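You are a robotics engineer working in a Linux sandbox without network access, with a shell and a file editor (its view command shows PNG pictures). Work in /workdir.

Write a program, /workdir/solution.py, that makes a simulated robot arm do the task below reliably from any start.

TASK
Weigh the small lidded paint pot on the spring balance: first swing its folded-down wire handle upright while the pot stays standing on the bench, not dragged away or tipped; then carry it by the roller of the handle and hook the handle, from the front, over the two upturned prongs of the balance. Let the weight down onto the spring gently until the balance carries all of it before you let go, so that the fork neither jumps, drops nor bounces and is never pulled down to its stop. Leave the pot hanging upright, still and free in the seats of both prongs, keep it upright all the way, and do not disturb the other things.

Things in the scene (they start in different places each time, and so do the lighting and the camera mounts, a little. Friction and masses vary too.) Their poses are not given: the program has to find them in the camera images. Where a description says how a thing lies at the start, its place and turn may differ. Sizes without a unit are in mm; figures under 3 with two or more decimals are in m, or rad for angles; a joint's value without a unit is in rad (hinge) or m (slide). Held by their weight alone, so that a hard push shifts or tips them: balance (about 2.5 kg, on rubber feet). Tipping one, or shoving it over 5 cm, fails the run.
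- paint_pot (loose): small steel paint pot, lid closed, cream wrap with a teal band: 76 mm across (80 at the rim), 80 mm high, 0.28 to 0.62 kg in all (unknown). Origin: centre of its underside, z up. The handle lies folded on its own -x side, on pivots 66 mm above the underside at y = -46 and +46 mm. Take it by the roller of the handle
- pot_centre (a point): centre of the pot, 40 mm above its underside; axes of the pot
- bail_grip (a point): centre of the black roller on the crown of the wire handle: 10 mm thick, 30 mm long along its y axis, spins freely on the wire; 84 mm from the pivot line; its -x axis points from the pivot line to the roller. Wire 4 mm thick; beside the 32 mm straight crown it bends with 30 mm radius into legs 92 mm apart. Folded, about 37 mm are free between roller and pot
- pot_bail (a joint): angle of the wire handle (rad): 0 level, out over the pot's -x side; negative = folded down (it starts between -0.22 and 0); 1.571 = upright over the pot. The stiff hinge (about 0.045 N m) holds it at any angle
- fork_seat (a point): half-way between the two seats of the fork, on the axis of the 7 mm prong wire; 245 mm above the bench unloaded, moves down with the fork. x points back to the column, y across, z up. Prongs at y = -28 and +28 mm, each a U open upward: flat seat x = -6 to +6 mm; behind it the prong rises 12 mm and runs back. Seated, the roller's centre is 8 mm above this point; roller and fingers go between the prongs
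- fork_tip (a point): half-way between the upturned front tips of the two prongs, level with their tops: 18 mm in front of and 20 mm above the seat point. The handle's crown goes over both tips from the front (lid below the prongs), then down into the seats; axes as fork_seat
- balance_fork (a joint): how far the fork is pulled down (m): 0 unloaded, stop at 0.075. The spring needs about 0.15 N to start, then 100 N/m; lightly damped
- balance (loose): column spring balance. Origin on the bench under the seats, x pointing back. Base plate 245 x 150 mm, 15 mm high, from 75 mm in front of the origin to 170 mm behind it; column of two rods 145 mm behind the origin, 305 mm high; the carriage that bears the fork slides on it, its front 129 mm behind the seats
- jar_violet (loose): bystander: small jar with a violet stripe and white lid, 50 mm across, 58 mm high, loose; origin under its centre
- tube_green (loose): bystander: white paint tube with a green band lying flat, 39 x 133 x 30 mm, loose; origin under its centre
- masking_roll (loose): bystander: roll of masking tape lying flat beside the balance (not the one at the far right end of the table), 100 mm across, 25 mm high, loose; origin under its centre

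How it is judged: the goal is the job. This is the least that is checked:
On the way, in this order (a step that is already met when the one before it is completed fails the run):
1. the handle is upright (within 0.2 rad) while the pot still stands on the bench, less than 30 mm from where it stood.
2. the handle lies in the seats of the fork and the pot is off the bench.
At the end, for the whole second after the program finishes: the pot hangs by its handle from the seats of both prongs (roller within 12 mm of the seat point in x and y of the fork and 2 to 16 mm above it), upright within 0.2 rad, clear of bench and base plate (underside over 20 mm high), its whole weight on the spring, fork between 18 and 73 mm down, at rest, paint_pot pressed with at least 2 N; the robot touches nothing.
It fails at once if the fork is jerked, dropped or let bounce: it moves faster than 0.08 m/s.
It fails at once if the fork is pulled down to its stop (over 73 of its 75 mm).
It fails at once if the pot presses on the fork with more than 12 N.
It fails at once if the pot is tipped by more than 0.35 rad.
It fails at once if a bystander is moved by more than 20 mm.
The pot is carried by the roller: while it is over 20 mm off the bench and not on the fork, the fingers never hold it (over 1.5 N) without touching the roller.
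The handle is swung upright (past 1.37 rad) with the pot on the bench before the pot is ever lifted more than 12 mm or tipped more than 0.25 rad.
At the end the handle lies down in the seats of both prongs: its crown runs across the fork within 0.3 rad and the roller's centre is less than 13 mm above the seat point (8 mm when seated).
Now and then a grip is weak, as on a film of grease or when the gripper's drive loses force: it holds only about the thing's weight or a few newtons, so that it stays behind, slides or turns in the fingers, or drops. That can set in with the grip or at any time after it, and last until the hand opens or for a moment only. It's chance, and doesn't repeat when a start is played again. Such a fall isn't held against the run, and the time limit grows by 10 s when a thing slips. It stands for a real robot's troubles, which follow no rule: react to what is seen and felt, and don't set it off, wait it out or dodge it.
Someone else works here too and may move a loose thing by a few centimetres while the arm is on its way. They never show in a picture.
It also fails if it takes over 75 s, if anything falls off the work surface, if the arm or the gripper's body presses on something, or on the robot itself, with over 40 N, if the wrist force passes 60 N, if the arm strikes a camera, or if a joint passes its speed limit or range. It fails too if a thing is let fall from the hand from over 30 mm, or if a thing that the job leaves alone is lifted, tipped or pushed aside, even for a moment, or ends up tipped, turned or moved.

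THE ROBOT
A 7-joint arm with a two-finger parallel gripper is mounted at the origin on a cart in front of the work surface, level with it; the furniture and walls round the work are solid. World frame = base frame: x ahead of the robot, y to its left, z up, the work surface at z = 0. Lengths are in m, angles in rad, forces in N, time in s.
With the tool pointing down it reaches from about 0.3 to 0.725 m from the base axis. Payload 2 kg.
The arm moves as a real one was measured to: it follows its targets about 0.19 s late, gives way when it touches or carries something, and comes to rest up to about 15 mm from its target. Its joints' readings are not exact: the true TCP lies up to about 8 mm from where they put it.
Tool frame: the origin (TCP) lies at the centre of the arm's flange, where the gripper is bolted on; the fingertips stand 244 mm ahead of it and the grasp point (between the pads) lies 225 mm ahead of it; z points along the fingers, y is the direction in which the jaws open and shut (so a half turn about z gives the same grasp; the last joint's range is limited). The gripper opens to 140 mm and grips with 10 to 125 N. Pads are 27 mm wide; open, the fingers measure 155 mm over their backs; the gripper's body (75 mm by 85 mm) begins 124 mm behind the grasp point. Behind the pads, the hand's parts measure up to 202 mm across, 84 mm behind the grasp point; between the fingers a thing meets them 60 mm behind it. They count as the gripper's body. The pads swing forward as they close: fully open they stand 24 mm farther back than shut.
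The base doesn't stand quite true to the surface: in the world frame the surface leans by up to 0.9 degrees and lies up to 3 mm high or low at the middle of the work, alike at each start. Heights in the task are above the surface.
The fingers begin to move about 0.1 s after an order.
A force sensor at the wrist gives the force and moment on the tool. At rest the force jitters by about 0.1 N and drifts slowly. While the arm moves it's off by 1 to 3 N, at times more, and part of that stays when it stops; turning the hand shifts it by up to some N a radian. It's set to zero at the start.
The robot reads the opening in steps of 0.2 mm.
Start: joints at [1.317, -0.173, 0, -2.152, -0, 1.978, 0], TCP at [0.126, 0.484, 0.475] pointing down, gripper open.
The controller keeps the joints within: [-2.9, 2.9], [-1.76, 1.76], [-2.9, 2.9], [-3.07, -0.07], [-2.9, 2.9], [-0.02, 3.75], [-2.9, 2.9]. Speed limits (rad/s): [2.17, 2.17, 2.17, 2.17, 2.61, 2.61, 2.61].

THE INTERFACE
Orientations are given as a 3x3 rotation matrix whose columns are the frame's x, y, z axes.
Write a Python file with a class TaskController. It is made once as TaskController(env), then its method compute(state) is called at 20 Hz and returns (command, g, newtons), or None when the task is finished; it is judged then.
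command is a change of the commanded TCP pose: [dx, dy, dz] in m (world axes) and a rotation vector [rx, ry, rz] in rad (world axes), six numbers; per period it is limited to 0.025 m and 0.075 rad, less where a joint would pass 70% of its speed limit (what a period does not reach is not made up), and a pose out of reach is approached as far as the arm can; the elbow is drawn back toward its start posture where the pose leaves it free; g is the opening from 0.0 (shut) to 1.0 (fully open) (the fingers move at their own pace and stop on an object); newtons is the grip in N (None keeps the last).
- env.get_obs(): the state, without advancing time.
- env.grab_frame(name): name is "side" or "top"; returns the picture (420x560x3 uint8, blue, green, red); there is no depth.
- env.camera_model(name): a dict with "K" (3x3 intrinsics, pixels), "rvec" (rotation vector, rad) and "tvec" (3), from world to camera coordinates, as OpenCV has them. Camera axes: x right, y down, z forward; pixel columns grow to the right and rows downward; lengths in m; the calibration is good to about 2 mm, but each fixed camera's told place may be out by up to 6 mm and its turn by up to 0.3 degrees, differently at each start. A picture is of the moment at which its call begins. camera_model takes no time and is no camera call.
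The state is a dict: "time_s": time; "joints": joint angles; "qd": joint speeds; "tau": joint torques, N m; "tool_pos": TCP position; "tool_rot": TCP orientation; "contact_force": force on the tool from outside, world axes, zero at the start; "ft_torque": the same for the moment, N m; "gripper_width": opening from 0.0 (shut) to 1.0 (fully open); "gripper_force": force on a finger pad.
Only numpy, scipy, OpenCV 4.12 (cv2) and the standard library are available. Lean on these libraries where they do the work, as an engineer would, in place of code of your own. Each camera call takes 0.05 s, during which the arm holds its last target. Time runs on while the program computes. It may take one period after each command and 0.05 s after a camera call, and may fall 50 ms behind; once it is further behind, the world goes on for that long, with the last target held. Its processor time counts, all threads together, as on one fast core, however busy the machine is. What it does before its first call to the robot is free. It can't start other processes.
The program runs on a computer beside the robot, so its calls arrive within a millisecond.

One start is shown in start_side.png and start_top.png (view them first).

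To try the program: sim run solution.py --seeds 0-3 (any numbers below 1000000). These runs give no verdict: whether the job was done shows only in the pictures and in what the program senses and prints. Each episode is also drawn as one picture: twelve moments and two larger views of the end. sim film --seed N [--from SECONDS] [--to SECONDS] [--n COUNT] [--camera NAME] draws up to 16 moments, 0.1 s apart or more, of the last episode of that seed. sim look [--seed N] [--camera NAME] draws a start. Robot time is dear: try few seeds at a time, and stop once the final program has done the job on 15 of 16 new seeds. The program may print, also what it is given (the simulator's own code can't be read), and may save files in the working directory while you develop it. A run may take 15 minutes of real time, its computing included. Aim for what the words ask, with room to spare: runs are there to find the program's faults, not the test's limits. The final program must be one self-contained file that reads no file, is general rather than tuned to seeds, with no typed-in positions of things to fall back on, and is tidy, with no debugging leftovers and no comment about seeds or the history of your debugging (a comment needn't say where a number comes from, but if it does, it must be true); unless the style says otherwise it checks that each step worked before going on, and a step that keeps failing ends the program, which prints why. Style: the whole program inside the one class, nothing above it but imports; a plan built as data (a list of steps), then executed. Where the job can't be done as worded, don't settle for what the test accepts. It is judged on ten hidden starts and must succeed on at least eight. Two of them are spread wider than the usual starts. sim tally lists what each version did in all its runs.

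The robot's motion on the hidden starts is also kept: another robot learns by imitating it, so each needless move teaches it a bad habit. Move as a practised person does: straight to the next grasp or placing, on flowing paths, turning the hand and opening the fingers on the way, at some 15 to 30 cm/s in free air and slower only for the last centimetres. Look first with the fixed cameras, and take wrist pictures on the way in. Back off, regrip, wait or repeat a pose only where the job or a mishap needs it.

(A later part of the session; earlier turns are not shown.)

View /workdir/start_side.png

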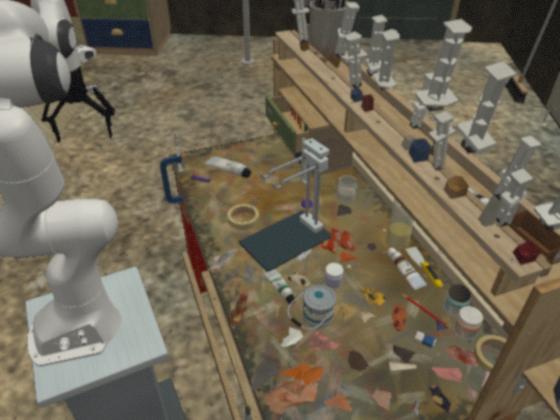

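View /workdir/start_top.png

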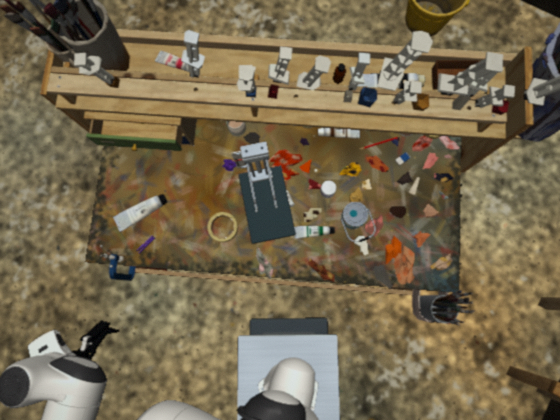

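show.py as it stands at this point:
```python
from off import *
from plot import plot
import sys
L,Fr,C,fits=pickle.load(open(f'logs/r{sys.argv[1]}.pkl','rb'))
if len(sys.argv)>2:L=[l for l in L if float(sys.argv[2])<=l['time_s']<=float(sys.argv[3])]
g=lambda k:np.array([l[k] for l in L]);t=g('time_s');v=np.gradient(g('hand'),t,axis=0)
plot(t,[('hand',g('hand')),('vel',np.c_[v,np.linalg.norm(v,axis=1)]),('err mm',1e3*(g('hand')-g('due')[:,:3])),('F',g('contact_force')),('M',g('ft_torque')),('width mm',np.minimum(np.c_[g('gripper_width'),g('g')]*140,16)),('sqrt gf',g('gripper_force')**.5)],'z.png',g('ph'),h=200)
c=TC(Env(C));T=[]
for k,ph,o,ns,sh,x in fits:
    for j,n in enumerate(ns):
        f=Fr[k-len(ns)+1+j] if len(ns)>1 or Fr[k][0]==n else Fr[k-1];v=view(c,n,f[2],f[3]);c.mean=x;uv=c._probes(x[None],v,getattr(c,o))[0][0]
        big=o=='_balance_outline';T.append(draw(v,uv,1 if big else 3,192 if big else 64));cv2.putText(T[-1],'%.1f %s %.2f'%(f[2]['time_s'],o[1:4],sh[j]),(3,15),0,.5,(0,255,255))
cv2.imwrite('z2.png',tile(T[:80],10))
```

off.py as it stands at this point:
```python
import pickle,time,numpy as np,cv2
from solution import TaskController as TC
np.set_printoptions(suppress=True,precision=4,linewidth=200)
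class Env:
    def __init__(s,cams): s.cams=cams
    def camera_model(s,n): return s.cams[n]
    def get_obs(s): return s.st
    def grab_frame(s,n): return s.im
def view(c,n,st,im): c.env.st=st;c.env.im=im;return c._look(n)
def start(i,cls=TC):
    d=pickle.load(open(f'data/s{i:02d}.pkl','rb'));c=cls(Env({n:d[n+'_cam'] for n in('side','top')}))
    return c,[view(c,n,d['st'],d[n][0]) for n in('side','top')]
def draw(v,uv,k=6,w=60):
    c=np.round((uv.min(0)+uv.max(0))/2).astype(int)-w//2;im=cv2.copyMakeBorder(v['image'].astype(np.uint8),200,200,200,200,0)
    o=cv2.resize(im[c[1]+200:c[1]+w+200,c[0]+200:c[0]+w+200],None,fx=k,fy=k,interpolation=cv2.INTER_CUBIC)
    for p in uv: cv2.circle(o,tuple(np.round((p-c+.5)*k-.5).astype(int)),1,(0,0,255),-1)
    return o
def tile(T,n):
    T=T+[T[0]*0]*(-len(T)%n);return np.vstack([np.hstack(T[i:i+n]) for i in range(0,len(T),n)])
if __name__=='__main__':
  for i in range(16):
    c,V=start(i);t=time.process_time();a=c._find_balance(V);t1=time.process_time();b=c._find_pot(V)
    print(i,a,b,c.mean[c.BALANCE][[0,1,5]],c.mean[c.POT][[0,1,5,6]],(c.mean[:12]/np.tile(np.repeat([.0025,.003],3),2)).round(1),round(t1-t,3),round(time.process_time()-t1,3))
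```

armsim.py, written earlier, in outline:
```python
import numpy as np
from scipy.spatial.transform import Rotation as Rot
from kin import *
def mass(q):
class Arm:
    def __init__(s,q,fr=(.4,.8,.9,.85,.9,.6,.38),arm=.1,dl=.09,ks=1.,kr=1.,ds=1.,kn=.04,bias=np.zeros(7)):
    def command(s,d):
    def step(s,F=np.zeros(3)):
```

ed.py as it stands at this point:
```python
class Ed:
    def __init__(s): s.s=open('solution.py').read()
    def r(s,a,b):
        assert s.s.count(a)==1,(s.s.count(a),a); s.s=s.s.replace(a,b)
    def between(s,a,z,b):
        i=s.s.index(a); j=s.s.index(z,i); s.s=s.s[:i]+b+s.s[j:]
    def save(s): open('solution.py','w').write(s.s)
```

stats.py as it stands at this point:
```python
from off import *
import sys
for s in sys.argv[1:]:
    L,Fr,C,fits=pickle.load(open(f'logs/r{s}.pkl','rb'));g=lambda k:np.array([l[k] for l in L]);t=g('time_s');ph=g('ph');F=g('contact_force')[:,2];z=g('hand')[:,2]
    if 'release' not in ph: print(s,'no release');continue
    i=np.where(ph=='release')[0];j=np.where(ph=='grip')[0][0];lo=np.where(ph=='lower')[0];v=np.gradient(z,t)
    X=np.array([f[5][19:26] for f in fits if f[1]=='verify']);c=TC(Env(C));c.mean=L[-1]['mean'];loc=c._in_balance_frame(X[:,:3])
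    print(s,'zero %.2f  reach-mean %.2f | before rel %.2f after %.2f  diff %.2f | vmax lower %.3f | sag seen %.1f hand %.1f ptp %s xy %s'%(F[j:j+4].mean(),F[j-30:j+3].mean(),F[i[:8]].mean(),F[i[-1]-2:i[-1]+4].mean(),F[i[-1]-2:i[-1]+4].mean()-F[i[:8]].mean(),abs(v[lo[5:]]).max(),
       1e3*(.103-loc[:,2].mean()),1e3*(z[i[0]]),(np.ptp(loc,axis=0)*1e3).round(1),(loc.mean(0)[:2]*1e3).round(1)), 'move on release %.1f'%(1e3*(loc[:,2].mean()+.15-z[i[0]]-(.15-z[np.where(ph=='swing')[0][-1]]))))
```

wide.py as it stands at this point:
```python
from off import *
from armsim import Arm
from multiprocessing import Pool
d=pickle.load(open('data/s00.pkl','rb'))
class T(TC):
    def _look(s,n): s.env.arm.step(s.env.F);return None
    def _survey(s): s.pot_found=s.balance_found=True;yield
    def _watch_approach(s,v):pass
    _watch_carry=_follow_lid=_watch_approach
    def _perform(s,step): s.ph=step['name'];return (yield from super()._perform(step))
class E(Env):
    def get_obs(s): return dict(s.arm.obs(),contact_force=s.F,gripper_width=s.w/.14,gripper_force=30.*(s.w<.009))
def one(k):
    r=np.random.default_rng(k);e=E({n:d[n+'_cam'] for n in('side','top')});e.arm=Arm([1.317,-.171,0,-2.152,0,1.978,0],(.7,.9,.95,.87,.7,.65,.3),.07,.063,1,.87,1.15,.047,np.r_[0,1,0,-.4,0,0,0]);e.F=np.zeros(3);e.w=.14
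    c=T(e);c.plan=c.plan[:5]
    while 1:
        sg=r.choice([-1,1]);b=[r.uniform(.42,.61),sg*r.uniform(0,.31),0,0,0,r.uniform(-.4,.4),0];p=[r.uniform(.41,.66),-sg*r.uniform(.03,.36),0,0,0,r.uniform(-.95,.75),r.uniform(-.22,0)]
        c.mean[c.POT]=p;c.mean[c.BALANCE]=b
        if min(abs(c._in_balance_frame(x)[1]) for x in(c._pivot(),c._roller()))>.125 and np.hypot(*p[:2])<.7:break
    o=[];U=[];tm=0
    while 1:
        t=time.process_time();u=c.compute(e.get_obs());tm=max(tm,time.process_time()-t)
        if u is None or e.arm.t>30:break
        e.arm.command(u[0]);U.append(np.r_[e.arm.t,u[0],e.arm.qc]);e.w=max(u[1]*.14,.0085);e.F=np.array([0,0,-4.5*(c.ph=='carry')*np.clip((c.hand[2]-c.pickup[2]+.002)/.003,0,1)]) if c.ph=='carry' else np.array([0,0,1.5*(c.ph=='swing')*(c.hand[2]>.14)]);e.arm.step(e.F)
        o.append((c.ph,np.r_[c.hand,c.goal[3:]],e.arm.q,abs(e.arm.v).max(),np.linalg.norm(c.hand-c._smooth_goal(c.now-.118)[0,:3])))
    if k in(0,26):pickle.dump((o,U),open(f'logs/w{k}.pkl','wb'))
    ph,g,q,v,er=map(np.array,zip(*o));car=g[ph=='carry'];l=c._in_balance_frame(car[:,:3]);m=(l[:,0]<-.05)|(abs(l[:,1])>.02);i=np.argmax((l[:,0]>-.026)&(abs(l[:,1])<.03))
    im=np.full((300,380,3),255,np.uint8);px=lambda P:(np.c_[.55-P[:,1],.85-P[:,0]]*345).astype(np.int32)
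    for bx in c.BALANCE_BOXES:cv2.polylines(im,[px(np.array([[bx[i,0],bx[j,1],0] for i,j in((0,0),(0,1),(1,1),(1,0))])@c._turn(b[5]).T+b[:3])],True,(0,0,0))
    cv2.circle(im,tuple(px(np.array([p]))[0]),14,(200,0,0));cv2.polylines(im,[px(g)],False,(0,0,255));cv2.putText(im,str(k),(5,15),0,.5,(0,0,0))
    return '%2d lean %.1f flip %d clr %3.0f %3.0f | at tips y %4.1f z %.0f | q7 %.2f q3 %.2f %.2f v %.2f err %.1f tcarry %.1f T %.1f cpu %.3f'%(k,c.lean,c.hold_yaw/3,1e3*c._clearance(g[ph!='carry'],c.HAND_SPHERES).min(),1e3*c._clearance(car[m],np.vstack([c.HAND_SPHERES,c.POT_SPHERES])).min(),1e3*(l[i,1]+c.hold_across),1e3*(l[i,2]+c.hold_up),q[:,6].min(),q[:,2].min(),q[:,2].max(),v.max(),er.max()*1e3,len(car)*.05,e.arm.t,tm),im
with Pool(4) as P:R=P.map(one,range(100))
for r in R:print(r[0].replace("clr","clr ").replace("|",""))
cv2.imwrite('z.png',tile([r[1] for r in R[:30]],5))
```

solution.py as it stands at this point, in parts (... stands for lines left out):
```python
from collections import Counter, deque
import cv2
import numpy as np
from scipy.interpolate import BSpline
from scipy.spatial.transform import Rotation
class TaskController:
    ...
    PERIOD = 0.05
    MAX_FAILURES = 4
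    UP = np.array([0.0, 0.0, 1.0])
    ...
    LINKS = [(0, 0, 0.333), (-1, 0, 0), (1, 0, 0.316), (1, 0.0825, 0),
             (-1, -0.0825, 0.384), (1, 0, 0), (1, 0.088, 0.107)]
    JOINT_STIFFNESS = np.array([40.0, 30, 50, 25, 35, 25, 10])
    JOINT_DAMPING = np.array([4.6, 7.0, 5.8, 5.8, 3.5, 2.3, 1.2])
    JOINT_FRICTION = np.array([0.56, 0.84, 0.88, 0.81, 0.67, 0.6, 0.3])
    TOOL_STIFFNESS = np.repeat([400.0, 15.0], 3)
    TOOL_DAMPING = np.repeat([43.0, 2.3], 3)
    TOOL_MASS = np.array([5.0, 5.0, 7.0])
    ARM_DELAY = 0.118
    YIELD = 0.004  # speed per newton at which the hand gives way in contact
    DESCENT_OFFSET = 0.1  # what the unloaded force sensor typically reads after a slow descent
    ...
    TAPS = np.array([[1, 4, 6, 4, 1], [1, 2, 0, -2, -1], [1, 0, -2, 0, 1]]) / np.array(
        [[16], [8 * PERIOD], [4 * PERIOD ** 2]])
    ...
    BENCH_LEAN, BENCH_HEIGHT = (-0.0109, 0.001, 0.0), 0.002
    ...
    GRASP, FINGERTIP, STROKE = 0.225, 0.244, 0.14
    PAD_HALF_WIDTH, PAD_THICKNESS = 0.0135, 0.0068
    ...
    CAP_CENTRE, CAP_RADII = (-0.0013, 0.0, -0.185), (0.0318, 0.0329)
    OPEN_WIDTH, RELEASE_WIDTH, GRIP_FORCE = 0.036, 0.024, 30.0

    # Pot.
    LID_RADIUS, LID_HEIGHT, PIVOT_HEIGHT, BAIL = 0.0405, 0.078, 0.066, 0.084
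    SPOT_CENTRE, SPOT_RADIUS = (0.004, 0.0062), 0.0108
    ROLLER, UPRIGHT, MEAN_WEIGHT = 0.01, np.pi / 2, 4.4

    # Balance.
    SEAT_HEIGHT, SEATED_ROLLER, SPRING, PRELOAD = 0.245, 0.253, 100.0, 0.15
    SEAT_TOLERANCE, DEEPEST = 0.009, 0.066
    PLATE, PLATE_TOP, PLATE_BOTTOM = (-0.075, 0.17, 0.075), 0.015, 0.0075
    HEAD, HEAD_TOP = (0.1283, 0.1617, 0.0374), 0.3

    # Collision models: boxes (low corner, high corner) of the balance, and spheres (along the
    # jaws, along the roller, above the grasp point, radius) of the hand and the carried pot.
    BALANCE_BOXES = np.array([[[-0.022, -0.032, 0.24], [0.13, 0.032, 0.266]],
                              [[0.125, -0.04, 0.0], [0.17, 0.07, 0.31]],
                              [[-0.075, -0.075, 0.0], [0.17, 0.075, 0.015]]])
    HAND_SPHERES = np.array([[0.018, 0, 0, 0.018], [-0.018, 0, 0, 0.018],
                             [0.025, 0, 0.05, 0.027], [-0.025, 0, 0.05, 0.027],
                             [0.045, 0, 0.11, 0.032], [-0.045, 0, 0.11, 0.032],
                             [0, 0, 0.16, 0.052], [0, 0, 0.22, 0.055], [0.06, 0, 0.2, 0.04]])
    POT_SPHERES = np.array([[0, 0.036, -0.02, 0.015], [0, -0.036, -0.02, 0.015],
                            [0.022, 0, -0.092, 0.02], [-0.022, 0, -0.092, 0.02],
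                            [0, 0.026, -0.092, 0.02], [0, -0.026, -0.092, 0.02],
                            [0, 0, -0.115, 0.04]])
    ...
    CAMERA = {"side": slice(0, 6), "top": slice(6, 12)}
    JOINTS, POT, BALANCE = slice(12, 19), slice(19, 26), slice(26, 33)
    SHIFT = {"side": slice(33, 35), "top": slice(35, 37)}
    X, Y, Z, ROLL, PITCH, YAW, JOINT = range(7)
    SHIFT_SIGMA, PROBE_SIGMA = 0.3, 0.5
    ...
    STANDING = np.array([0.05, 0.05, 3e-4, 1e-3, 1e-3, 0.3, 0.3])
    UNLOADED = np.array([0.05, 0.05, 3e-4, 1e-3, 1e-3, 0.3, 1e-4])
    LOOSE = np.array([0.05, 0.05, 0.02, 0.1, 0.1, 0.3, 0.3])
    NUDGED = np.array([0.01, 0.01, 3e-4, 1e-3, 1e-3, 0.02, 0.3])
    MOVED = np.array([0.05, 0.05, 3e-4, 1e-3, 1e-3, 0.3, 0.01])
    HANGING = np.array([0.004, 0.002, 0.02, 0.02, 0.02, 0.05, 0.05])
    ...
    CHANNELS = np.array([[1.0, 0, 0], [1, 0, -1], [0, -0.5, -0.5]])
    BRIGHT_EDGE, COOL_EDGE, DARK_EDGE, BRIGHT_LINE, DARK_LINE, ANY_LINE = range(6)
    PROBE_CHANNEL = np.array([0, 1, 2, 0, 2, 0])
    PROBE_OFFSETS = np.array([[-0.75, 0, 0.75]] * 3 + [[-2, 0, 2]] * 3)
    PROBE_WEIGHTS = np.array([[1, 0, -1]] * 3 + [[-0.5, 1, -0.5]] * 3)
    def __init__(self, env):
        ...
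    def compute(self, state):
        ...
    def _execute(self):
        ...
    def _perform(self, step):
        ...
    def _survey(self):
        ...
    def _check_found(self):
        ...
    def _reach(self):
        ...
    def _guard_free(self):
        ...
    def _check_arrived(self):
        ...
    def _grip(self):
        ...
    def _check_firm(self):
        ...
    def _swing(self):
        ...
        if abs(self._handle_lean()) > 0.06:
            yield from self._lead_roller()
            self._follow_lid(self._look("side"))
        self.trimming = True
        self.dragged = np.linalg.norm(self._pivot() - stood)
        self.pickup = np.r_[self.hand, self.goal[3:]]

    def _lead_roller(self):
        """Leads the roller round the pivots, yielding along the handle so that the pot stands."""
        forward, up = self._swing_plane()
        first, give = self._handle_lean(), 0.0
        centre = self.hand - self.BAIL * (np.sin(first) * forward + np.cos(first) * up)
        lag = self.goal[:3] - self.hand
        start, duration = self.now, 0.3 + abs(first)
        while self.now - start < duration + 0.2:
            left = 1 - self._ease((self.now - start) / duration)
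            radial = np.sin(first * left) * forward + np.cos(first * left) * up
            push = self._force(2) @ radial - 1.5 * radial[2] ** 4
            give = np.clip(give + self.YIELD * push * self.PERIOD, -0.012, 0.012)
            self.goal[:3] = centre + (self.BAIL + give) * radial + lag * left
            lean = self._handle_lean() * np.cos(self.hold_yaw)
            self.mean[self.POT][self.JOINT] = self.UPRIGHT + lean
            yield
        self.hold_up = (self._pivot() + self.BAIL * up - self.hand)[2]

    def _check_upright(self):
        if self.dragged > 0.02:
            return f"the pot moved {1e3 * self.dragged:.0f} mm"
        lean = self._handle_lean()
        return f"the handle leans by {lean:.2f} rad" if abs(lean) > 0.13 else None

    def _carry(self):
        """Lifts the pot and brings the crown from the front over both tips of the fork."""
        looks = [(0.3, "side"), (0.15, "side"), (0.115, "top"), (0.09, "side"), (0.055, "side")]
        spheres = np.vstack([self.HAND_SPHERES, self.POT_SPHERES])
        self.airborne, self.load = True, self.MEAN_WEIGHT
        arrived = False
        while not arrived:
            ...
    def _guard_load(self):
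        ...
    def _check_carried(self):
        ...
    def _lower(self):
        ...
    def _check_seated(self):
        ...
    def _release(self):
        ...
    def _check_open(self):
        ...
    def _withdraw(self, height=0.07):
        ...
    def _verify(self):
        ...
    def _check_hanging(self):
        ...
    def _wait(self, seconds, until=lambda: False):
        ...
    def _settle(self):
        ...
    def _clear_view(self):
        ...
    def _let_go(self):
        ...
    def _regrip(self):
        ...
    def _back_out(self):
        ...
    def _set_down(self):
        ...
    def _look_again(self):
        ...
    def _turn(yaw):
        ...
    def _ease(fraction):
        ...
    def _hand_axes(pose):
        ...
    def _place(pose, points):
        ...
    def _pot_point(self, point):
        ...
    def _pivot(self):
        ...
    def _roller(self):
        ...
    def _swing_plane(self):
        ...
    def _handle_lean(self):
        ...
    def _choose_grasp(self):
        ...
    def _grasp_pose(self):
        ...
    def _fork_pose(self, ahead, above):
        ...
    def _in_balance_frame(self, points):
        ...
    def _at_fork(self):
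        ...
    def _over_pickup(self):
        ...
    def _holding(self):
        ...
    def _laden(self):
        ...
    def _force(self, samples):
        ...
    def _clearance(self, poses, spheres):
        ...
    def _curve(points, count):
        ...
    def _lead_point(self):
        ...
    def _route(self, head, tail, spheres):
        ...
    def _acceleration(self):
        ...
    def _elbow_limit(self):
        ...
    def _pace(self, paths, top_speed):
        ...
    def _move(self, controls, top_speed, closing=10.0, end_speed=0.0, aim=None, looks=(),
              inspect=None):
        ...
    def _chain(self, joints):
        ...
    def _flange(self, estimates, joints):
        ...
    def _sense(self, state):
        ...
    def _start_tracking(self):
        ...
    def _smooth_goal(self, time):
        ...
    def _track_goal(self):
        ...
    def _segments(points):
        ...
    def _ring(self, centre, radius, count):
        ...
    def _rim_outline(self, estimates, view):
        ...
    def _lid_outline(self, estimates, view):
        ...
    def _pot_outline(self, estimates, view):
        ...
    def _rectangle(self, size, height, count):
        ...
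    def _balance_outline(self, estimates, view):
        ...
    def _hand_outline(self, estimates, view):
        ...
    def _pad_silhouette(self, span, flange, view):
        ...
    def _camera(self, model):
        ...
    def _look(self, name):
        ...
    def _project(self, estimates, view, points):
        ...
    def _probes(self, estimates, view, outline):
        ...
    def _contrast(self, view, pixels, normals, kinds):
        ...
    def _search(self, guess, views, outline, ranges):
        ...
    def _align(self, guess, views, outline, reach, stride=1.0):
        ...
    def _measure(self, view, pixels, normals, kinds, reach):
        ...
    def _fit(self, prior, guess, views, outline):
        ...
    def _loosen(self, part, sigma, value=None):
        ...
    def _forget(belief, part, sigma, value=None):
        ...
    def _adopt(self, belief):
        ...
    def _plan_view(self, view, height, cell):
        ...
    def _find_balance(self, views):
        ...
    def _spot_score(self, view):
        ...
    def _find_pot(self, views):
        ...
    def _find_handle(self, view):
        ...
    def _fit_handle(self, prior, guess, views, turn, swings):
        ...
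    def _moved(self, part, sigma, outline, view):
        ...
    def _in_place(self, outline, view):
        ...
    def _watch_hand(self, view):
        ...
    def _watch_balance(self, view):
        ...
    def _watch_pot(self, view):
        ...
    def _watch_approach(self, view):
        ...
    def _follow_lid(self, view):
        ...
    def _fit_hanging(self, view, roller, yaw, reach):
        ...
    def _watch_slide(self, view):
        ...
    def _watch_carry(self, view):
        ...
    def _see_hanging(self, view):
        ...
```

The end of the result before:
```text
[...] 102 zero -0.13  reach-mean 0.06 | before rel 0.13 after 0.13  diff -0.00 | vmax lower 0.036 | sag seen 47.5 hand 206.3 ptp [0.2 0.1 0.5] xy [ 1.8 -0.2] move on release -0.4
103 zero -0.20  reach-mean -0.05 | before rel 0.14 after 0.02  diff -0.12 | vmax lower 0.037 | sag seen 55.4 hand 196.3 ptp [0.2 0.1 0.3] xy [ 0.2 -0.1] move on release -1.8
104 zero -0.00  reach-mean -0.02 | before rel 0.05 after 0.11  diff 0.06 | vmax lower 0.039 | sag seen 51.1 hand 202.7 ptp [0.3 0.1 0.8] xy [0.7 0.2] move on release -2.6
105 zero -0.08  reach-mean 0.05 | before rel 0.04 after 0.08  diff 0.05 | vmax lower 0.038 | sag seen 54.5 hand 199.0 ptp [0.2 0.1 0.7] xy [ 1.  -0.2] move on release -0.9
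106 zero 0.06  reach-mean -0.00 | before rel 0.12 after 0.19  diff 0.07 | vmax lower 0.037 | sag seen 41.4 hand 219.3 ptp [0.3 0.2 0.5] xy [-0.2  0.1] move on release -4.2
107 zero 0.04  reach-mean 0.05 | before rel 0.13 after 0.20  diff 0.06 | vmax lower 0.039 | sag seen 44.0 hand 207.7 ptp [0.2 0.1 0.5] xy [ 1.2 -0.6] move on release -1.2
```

```bash
cd /workdir; python3 show.py 101; cp $(ls -t pics/film_*_101.png | head -1) a.png
```

View /workdir/a.png

View /workdir/z2.png

View /workdir/z.png

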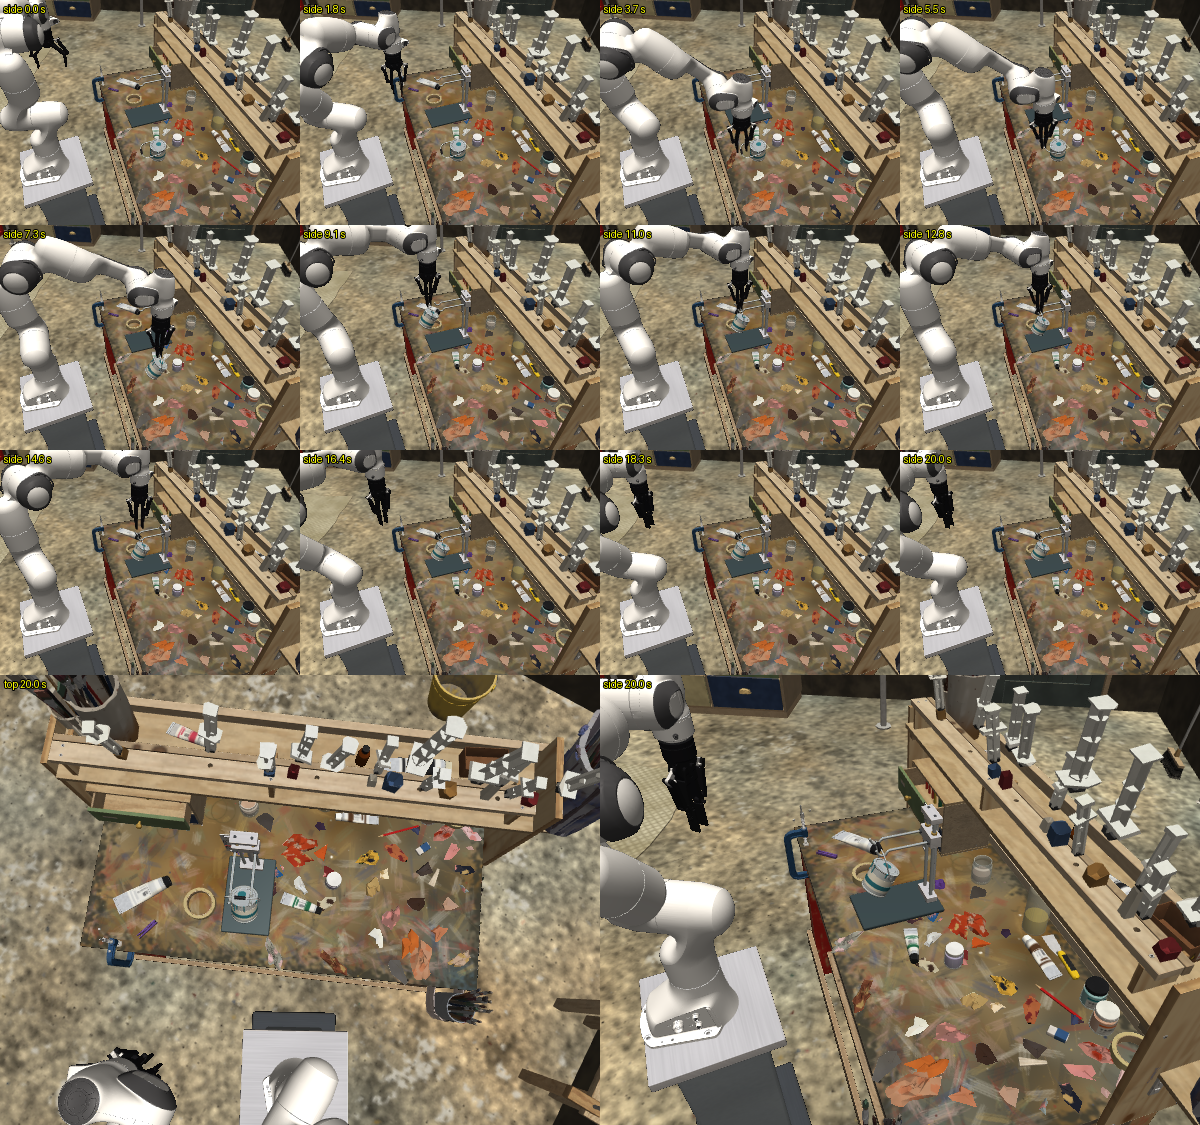

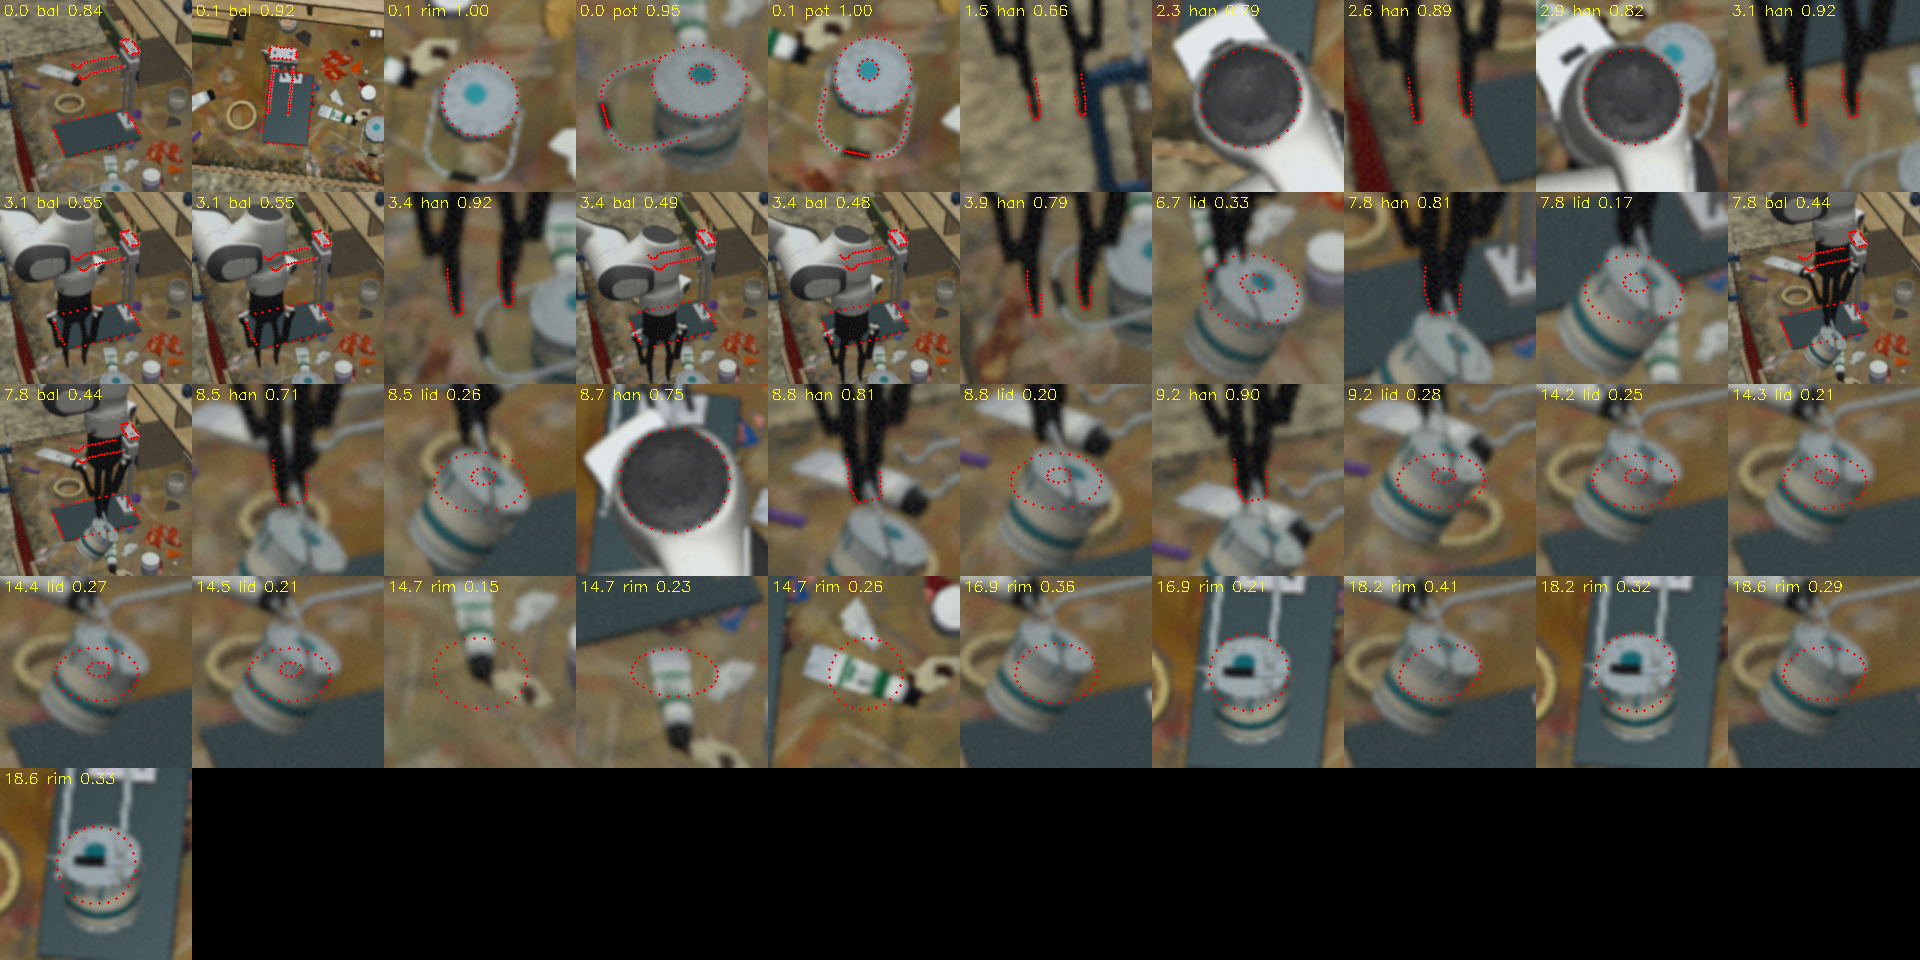

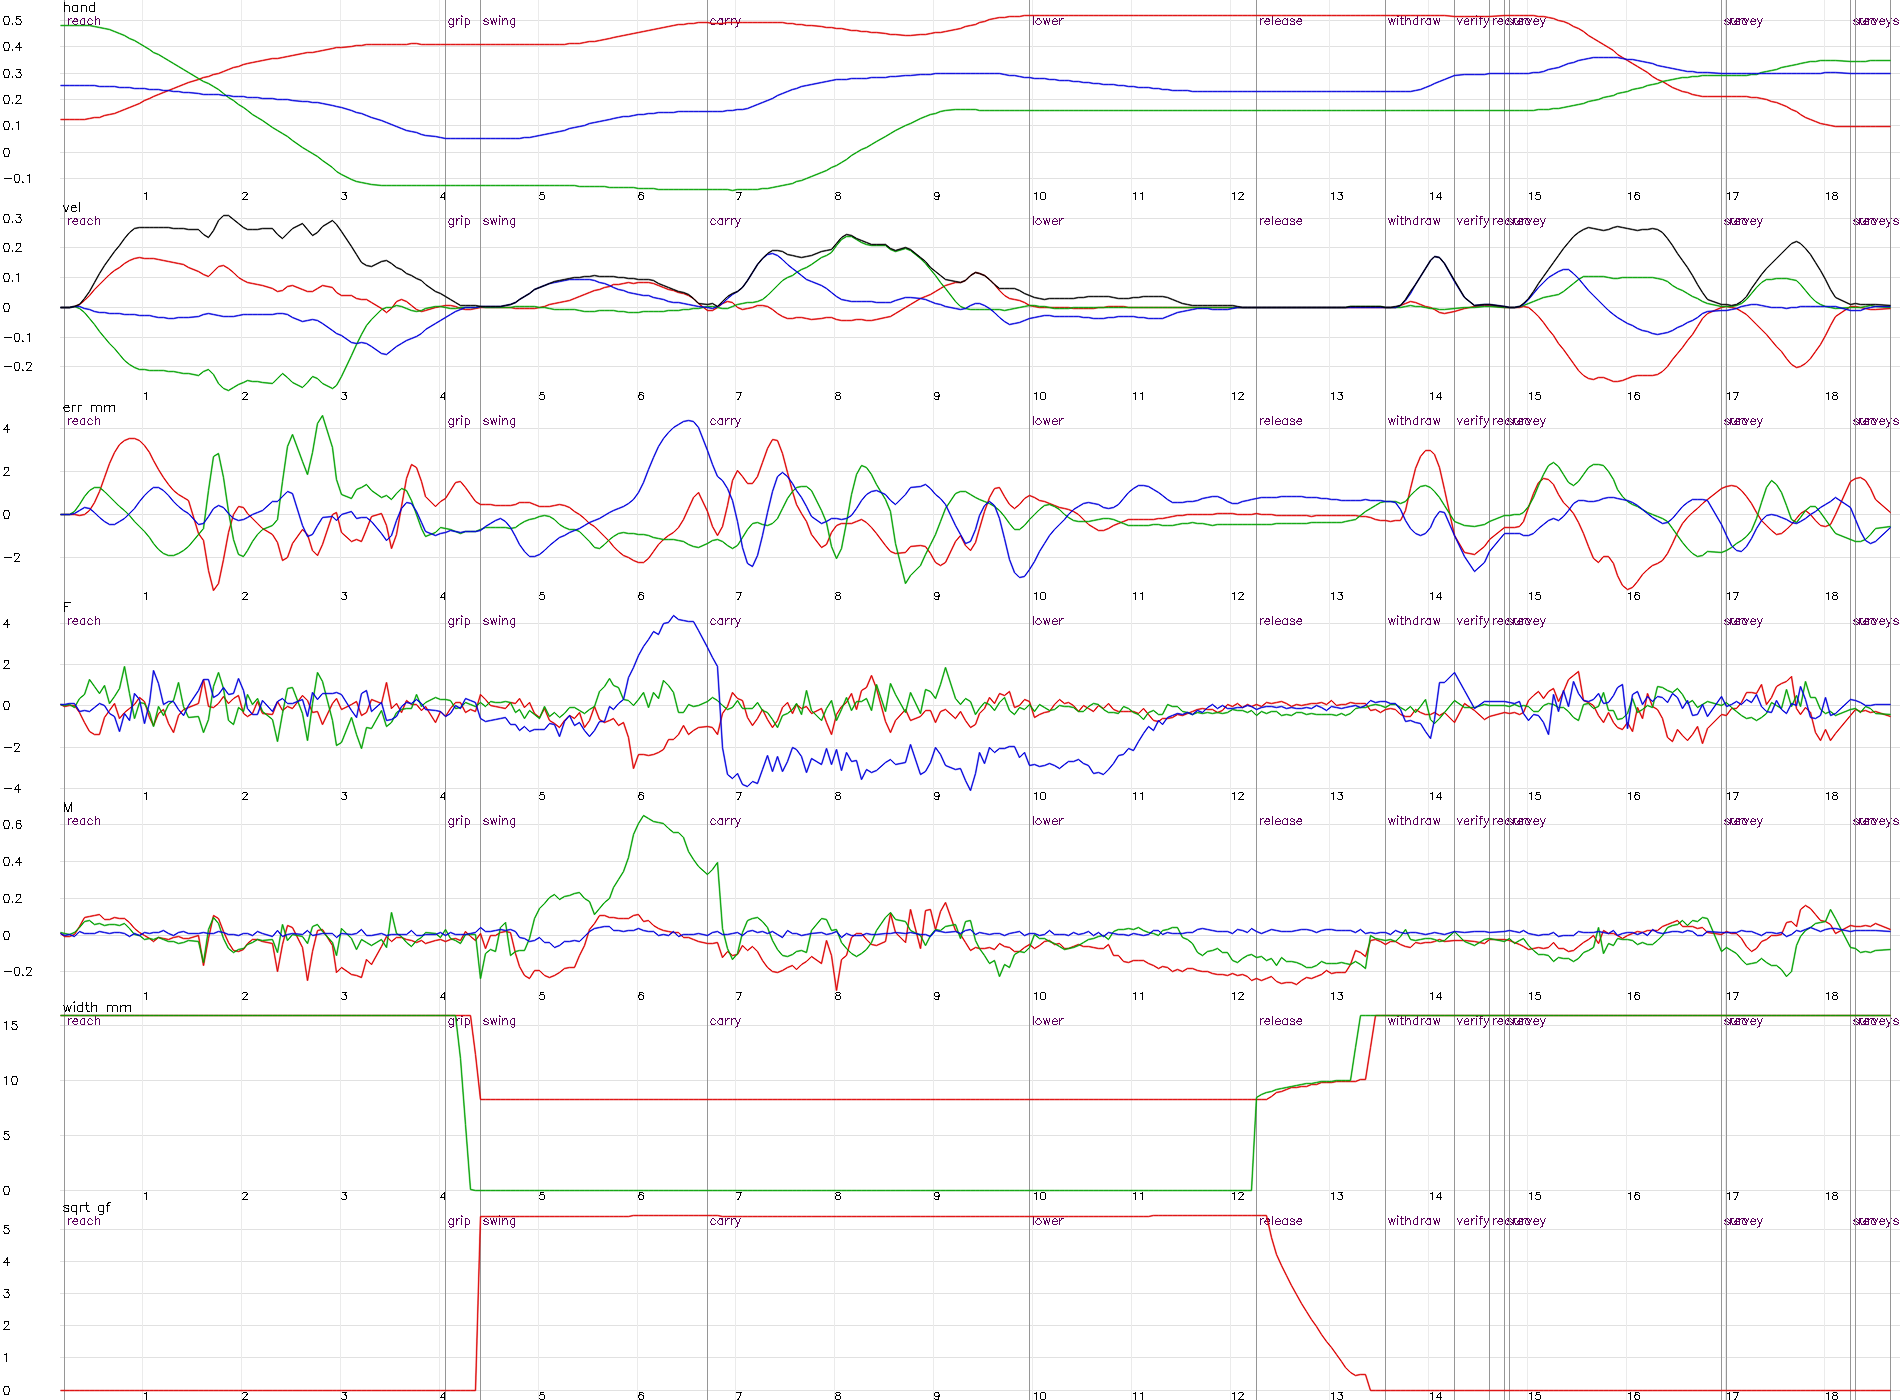

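```bash
cd /workdir; cat > sw.py <<'E'
from off import *
from scipy.ndimage import gaussian_filter1d as gf
import sys
for s in sys.argv[1:]:
    L,Fr,C,fits=pickle.load(open(f'logs/r{s}.pkl','rb'));c=TC(Env(C));S=[l for l in L if l['ph']=='swing'];g=lambda k:np.array([l[k] for l in S]);c.mean=S[0]['mean'];R=c._turn(S[0]['goal'][3])
    h=(g('hand')-g('hand')[0]+c._roller()-c._pivot())@R;a=np.arctan2(h[:,2],-h[:,0]);F=gf(g('contact_force')@R,2,axis=0);M0=np.mean([l['ft_torque'] for l in L if l['ph']=='grip'][:3],0);M=gf((g('ft_torque')-M0)@R,1,axis=0)
    A=np.radians([0,15,30,40,50,60,70,80,87]);I=lambda y:np.interp(A,np.maximum.accumulate(a),y).round(1)
    print(s,'dr',I(1e3*(np.hypot(h[:,0],h[:,2])-.084)),'C',I(-F[:,0]*np.cos(a)+F[:,2]*np.sin(a)),'Ft',I(-F[:,0]*np.sin(a)-F[:,2]*np.cos(a)),'FxM',I(M[:,1]/.26))
E
python3 sw.py 100 101 102 103 104 105 106 107 14
cat > potsim.py <<'E'
from off import *
import armsim,math,sys
from armsim import *
from multiprocessing import Pool
d=pickle.load(open('data/s00.pkl','rb'))
class Pot:
    def __init__(s,m,mu,tq,a):
        s.m=m;s.mu=mu;s.tq=tq;s.x=0;s.z=.04-m*9.81/4e4;s.p=0;s.a=a;s.v=[0,0,0,0];s.I=m*.00095;s.anc=[-.038,.038];s.ha=a;s.mp=0;s.lift=0
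    def step(s,hx,hz,vx,vz,T):
        fx=fz=0;n=25;h=T/n
        for i in range(n):
            X,Z=hx+vx*h*i,hz+vz*h*i;c,sn=math.cos(s.p),math.sin(s.p);v=s.v
            px,pz=.026*sn,.026*c;ux,uz=-math.cos(s.a),math.sin(s.a)
            rx,rz=s.x+px+.084*ux,s.z+pz+.084*uz;rvx=v[0]+v[2]*pz+.084*v[3]*uz;rvz=v[1]-v[2]*px-.084*v[3]*ux
            Fx=4000*(X-rx)+15*(vx-rvx);Fz=4000*(Z-rz)+15*(vz-rvz);fx+=Fx/n;fz+=Fz/n
            rel=s.a-s.p;t=8*(rel-s.ha)
            if abs(t)>s.tq:t=math.copysign(s.tq,t);s.ha=rel-t/8
            t+=.004*(v[3]-v[2]);gx,gz=Fx,Fz-s.m*9.81;M=Fx*pz-Fz*px+t;N0=0
            for k,e in enumerate((-.038,.038)):
                cx,cz=e*c-.04*sn,-e*sn-.04*c;N=max(0,-2e4*(s.z+cz)-30*(v[1]-v[2]*cx)) if s.z+cz<0 else 0
                f=-1e4*(s.x+cx-s.anc[k])-15*(v[0]+v[2]*cz)
                if abs(f)>s.mu*N:f=math.copysign(s.mu*N,f);s.anc[k]=s.x+cx+f/1e4
                gx+=f;gz+=N;M+=f*cz-N*cx;N0+=N
            v[0]+=h*gx/s.m;v[1]+=h*gz/s.m;v[2]+=h*M/s.I;v[3]+=h*(.084*(Fx*uz-Fz*ux)-t)/2e-4
            s.x+=h*v[0];s.z+=h*v[1];s.p+=h*v[2];s.a+=h*v[3]
        s.mp=max(s.mp,abs(s.p));s.N=N0;return fx,fz
class CArm(Arm):
    pot=None;F=np.zeros(3)
    def step(s):
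        T,J=fk(s.q);M=mass(s.q)+s.arm*np.eye(7);K=np.diag(KQ)+J.T*(KX*np.repeat([s.ks,s.kr],3))@J;D=(np.diag(DQ)+J.T*DX@J)*s.ds
        h=.005;A=np.linalg.inv(M+h*D/2);Jg=J[:3]+np.cross(J[3:].T,T[:3,2]*.225).T;g0=T[:3,3]+T[:3,2]*.225;q0=s.q
        ht=np.array([a for a,_ in s.H]);hq=np.array([b for _,b in s.H]);Al=A.tolist();fr=s.fr.tolist()
        for i in range(10):
            if s.pot:
                g=g0+Jg@(s.q-q0)-s.o;v=Jg@s.v;fx,fz=s.pot.step(g@s.fw,g[2],v@s.fw,v[2],h);s.F=-fx*s.fw-[0,0,fz]
            te=Jg.T@s.F+s.bias;s.t+=h;j=np.searchsorted(ht,s.t-s.dl)
            qc=hq[-1] if j>=len(ht) else hq[j-1]+(hq[j]-hq[j-1])*(s.t-s.dl-ht[j-1])/(ht[j]-ht[j-1])
            v=s.v+h*A@(K@(qc-s.q-s.v*h/2)-D@s.v+te+s.f)
            for it in range(3):
                for k in range(7):
                    n=min(max(s.f[k]-v[k]/(h*Al[k][k]),-fr[k]),fr[k]);v+=h*A[k]*(n-s.f[k]);s.f[k]=n
            s.q=s.q+h*(v+s.v)/2;s.v=v
        s.speed=np.linalg.norm(Jg@s.v)
def one(arg):
    k,cls=arg;r=np.random.default_rng(k);u=lambda n=None:r.uniform(-1,1,n)
    class T(cls):
        def _look(s,n): a.step();return None
        def _survey(s): s.pot_found=s.balance_found=True;yield
        def _watch_approach(s,v):pass
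        def _follow_lid(s,v): s.mean[s.POT][:2]=p[:2]+a.fw[:2]*(a.pot.x+.04*a.pot.p);return abs(a.pot.p)<.2
        def _perform(s,step): s.ph=step['name'];yield from super()._perform(step)
    class E(Env):
        def get_obs(s): return dict(a.obs(),contact_force=a.F+s.n,gripper_width=s.w/.14,gripper_force=30.*(s.w<.009))
    a=CArm([1.317,-.171,0,-2.152,0,1.978,0],np.array([.7,.9,.95,.87,.7,.65,.3])*(1+.15*u(7)),.07,.063,1,.87,1.15,.047,np.r_[0,1,0,-.4,0,0,0]*(1+.3*u()))
    e=E({n:d[n+'_cam'] for n in('side','top')});e.w=.14;e.n=np.zeros(3);c=T(e);c.plan=c.plan[:4];slow=np.zeros(3);b=u(3)*.25
    p=np.array([.53+.08*u(),.25*u(),0,0,0,.55*u()-.1,-.11+.11*u()]);c.mean[c.POT]=p;c.mean[c.BALANCE]=[.6,-.6,0,0,0,0,0]
    m=.28+.04*r.random() if k%4 else .62;mu=.65+.35*u();tq=.045*(1+.15*u());at=None
    while 1:
        x=c.compute(e.get_obs())
        if x is None:break
        a.command(x[0]);e.w=max(x[1]*.14,.0085)
        if c.ph=='swing' and not a.pot:
            a0=p[6]+.03*u();a.pot=Pot(m,mu,tq,a0);a.fw=c._turn(p[5])[:,0];a.o=(fk(a.q)[0]@[0,0,.225,1])[:3]-(-.084*np.cos(a0)*a.fw+[0,0,.066+.084*np.sin(a0)]);t0=a.t
        a.step();slow=.8*slow+.6*r.normal(size=3);e.n=b+(slow*2.5+r.normal(size=3)*2.5)*a.speed+r.normal(size=3)*.08
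        if a.pot and at is None and a.pot.a-a.pot.p>1.371:at=a.pot.N
    P=a.pot;return m,mu,tq,P.mp,P.p,P.x*1e3,P.a-P.p-1.571,-1 if at is None else at,a.t-t0
def test(cls,n=48):
    with Pool(4) as Pl:R=np.array(Pl.map(one,[(k,cls) for k in range(n)]))
    print(cls.__name__,'tip pct50/90/max',np.percentile(R[:,3],[50,90,100]).round(3),'n>.1',(R[:,3]>.1).sum(),'end tip',abs(R[:,4]).max().round(3),'slide',R[:,5].min().round(1),R[:,5].max().round(1),'handle',R[:,6].min().round(3),R[:,6].max().round(3),'Nmin',R[:,7].min().round(2),'T',R[:,8].mean().round(2),R[:,8].max().round(1),flush=True);return R
if __name__=='__main__':R=test(TC);print(R[np.argsort(-R[:,3])[:6]])
E
time OMP_NUM_THREADS=1 python3 potsim.py | grep -v hangs
```

```text
100 dr [0.  0.2 0.3 0.4 0.6 0.7 0.9 1.  1.1] C [0.5 0.5 0.4 1.  1.1 1.  1.6 1.8 2. ] Ft [0.8 1.  0.9 0.8 1.  1.  0.8 0.7 0.5] FxM [0.4 0.7 0.9 1.2 1.2 1.2 1.4 1.1 0.8]
101 dr [-0.  -0.4  0.2  0.5  0.6  0.3  0.9  2.8  4.9] C [ 0.3  0.4 -0.   0.2  0.9  2.3  3.6  4.1  4.2] Ft [1.1 1.  1.2 1.  0.7 0.9 1.2 1.3 1.1] FxM [0.5 0.7 0.7 0.7 1.2 2.  2.5 2.3 2. ]
102 dr [-0.2 -0.2 -0.1 -0.1 -0.   0.1  0.2  0.4  0.5] C [0.3 0.7 0.6 0.8 0.9 1.1 1.7 1.9 1.9] Ft [1.  1.2 0.8 0.8 0.7 0.5 0.7 0.6 0.5] FxM [0.7 1.2 1.2 1.3 1.2 1.4 1.5 1.2 0.8]
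103 dr [-0.3 -0.2 -0.   0.2  0.3  0.3  0.4  0.5  0.6] C [ 0.7  1.1  0.1 -0.7 -0.2  1.2  2.   2.4  2.2] Ft [1.1 1.  0.8 0.6 0.5 0.5 0.5 0.5 0.2] FxM [ 1.1  1.6  0.7 -0.6  0.2  1.9  1.8  1.2  0.8]
104 dr [-0.2  0.   0.3  0.4  0.6  0.7  1.   1.2  1.3] C [0.3 1.1 0.8 1.  1.2 1.3 1.6 1.7 1.8] Ft [1.3 1.3 1.1 1.  0.9 0.7 0.6 0.8 0.4] FxM [0.4 1.5 1.3 1.3 1.3 1.5 1.5 1.2 0.9]
105 dr [-0.1  0.   0.2  0.3  0.5  0.6  0.7  0.9  1. ] C [0.6 0.5 0.2 0.6 1.1 1.5 1.9 2.  2. ] Ft [0.9 0.9 0.7 0.7 0.9 0.7 0.7 0.7 0.4] FxM [0.7 1.1 1.2 1.1 1.4 1.7 1.7 1.2 0.8]
106 dr [-0.1  0.1  0.3  0.5  0.6  0.6  0.8  0.9  1. ] C [ 0.7  0.4 -0.2 -0.4  0.3  1.5  2.1  2.   1.9] Ft [1.  1.  0.7 0.7 0.7 0.6 0.4 0.5 0.5] FxM [ 0.6  1.   0.6 -0.1  0.7  1.9  1.6  1.2  0.8]
107 dr [-0.2 -0.2 -0.1 -0.   0.1  0.1  0.3  0.5  0.6] C [-0.   0.5  0.2 -0.2  0.3  1.9  2.4  2.1  1.8] Ft [0.8 0.9 0.8 0.7 0.4 0.2 0.1 0.  0. ] FxM [0.2 1.2 1.1 0.9 1.2 2.2 1.8 1.2 0.8]
14 dr [-0.1  0.   0.2  0.3  0.4  0.5  0.5  0.6  0.7] C [-0.   0.6 -0.  -0.6 -0.5  0.6  1.2  1.8  1.9] Ft [1.2 1.1 1.  0.9 0.7 0.6 0.5 0.4 0.1] FxM [ 0.1  0.9  0.6 -0.2 -0.1  1.3  1.3  1.1  0.7]
TaskController tip pct50/90/max [0.002 0.008 0.665] n>.1 4 end tip 0.665 slide -0.0 32.8 handle -0.832 0.014 Nmin -1.0 T 2.32 3.2
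[[ 0.2903  0.6853  0.0497  0.6646  0.6646 32.7676 -0.8317 -1.      3.25  ]
 [ 0.2817  0.3202  0.0461  0.624   0.6239 30.5448 -0.7837 -1.      3.25  ]
 [ 0.2988  0.8678  0.0499  0.5567  0.5567 26.8971 -0.6928 -1.      3.05  ]
 [ 0.2802  0.5162  0.0511  0.4526  0.4526 21.3647 -0.5772 -1.      3.05  ]
 [ 0.308   0.4552  0.0407  0.0086  0.0012  0.135  -0.0037  4.5626  2.2   ]
 [ 0.2963  0.6624  0.0398  0.0077  0.0012  0.1031  0.0037  4.802   2.2   ]]

real	0m5.179s
user	0m18.776s
sys	0m0.267s
```

```bash
cd /workdir; python3 - <<'E'
from ed import Ed
e=Ed()
e.between("    def _lead_roller(self):","    def _check_upright",'''    def _lead_roller(self):
        """Leads the roller round the pivots with a set force along the handle.

        The stiff hinge nearly tips a light pot. A pull steadies the pot while the handle is low,
        a push once it points down inside the pot's footprint.
        """
        forward, up = self._swing_plane()
        first, give = self._handle_lean(), 0.0
        centre = self.hand - self.BAIL * (np.sin(first) * forward + np.cos(first) * up)
        lag = self.goal[:3] - self.hand
        start, duration = self.now, 0.3 + self.SWING_TIME * abs(first)
        while self.now - start < duration + 0.2:
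            left = 1 - self._ease((self.now - start) / duration)
            radial = np.sin(first * left) * forward + np.cos(first * left) * up
            push = np.interp(abs(first * left), self.SWING_LEANS, self.SWING_PUSHES)
            push *= self._ease((self.now - start) / 0.5)
            give += self.SWING_YIELD * (self._force(2) @ radial - push) * self.PERIOD
            give = np.clip(give, -0.012, 0.012)
            radius = self.BAIL + give - push * self.SWING_COMPLIANCE
            self.goal[:3] = centre + radius * radial + lag * left
            lean = self._handle_lean() * np.cos(self.hold_yaw)
            self.mean[self.POT][self.JOINT] = self.UPRIGHT + lean
            yield
        self.hold_up = (self._pivot() + self.BAIL * up - self.hand)[2]

''')
e.r("    # Balance.\n",'''    # Swing: push along the handle (negative pulls) against the handle's lean from upright.
    SWING_LEANS, SWING_PUSHES = (0.15, 0.55), (2.0, -0.8)
    SWING_TIME, SWING_YIELD, SWING_COMPLIANCE = 1.3, 0.004, 0.0012

    # Balance.
''')
e.save()
s=open('potsim.py').read().replace("t+=.004*","t+=.007*").replace("tq=.045*(1+.15*u())","tq=.047*(1+.17*u())").replace("m=.28+.04*r.random()","m=.27+.03*r.random()");open('potsim.py','w').write(s)
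E
cat > pt.py <<'E'
from potsim import *
import io,contextlib,itertools,builtins
import solution;solution.print=lambda *a:None
V=[]
for i,(le,pu,T,y,cp) in enumerate([((.15,.55),(2,-.8),1.3,.004,.0012),((.15,.45),(2,-.8),1.3,.004,.0012),((.1,.35),(2,-.8),1.3,.004,.0012),((.15,.45),(2,-1.2),1.3,.004,.0012),((.15,.45),(2,-1.6),1.3,.004,.0012),
   ((.15,.45),(2,-1.2),1.0,.004,.0012),((.15,.45),(2,-1.2),1.8,.004,.0012),((.15,.45),(2,-1.2),1.3,.002,.0012),((.15,.45),(2,-1.2),1.3,.007,.0012),((.15,.45),(2,-1.2),1.3,.004,.002),((.15,.45),(3,-1.2),1.3,.004,.0012),((.25,.45),(2,-1.2),1.3,.004,.0012),((.3,.6),(2,-1.2),1.3,.004,.0012)]):
    n='V%d'%i;globals()[n]=type(n,(TC,),dict(SWING_LEANS=le,SWING_PUSHES=pu,SWING_TIME=T,SWING_YIELD=y,SWING_COMPLIANCE=cp,__module__='__main__'));print(le,pu,T,y,cp,end=' ');test(globals()[n],96)
E
time OMP_NUM_THREADS=1 python3 pt.py
```

```text
(0.15, 0.55) (2, -0.8) 1.3 0.004 0.0012 V0 tip pct50/90/max [0.002 0.267 0.523] n>.1 10 end tip 0.523 slide -4.9 25.1 handle -0.646 0.034 Nmin -1.0 T 2.85 3.8
(0.15, 0.45) (2, -0.8) 1.3 0.004 0.0012 V1 tip pct50/90/max [0.002 0.266 0.513] n>.1 10 end tip 0.513 slide -4.9 24.5 handle -0.633 0.034 Nmin -1.0 T 2.85 3.8
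(0.1, 0.35) (2, -0.8) 1.3 0.004 0.0012 V2 tip pct50/90/max [0.002 0.425 0.512] n>.1 13 end tip 0.512 slide -4.9 24.5 handle -0.632 0.033 Nmin -1.0 T 2.86 3.8
(0.15, 0.45) (2, -1.2) 1.3 0.004 0.0012 V3 tip pct50/90/max [0.002 0.286 0.464] n>.1 11 end tip 0.464 slide -9.1 21.4 handle -0.56 0.059 Nmin -1.0 T 2.89 3.7
(0.15, 0.45) (2, -1.6) 1.3 0.004 0.0012 V4 tip pct50/90/max [0.003 0.253 0.479] n>.1 10 end tip 0.479 slide -15.2 18.9 handle -0.552 0.058 Nmin -1.0 T 3.0 3.7
(0.15, 0.45) (2, -1.2) 1.0 0.004 0.0012 V5 tip pct50/90/max [0.003 0.253 0.487] n>.1 10 end tip 0.487 slide -10.2 23.1 handle -0.602 0.063 Nmin -1.0 T 2.41 3.1
(0.15, 0.45) (2, -1.2) 1.8 0.004 0.0012 V6 tip pct50/90/max [0.002 0.12  0.464] n>.1 10 end tip 0.464 slide -9.4 20.6 handle -0.561 0.058 Nmin -1.0 T 3.71 4.7
(0.15, 0.45) (2, -1.2) 1.3 0.002 0.0012 V7 tip pct50/90/max [0.002 0.274 0.46 ] n>.1 11 end tip 0.46 slide -6.8 21.3 handle -0.558 0.05 Nmin -1.0 T 2.86 3.7
(0.15, 0.45) (2, -1.2) 1.3 0.007 0.0012 V8 tip pct50/90/max [0.003 0.419 0.471] n>.1 12 end tip 0.471 slide -12.8 21.2 handle -0.567 0.053 Nmin -1.0 T 2.93 3.7
(0.15, 0.45) (2, -1.2) 1.3 0.004 0.002 V9 tip pct50/90/max [0.003 0.263 0.466] n>.1 11 end tip 0.466 slide -11.1 20.8 handle -0.55 0.048 Nmin -1.0 T 2.92 3.7
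(0.15, 0.45) (3, -1.2) 1.3 0.004 0.0012 V10 tip pct50/90/max [0.003 0.257 0.466] n>.1 10 end tip 0.466 slide -9.1 21.5 handle -0.561 0.065 Nmin -1.0 T 2.9 3.7
(0.25, 0.45) (2, -1.2) 1.3 0.004 0.0012 V11 tip pct50/90/max [0.003 0.12  0.465] n>.1 10 end tip 0.465 slide -9.1 21.5 handle -0.561 0.059 Nmin -1.0 T 2.87 3.7
(0.3, 0.6) (2, -1.2) 1.3 0.004 0.0012 V12 tip pct50/90/max [0.003 0.446 0.502] n>.1 12 end tip 0.502 slide -8.8 23.9 handle -0.619 0.057 Nmin -1.0 T 2.91 3.8

real	2m15.767s
user	8m44.591s
sys	0m4.317s
```

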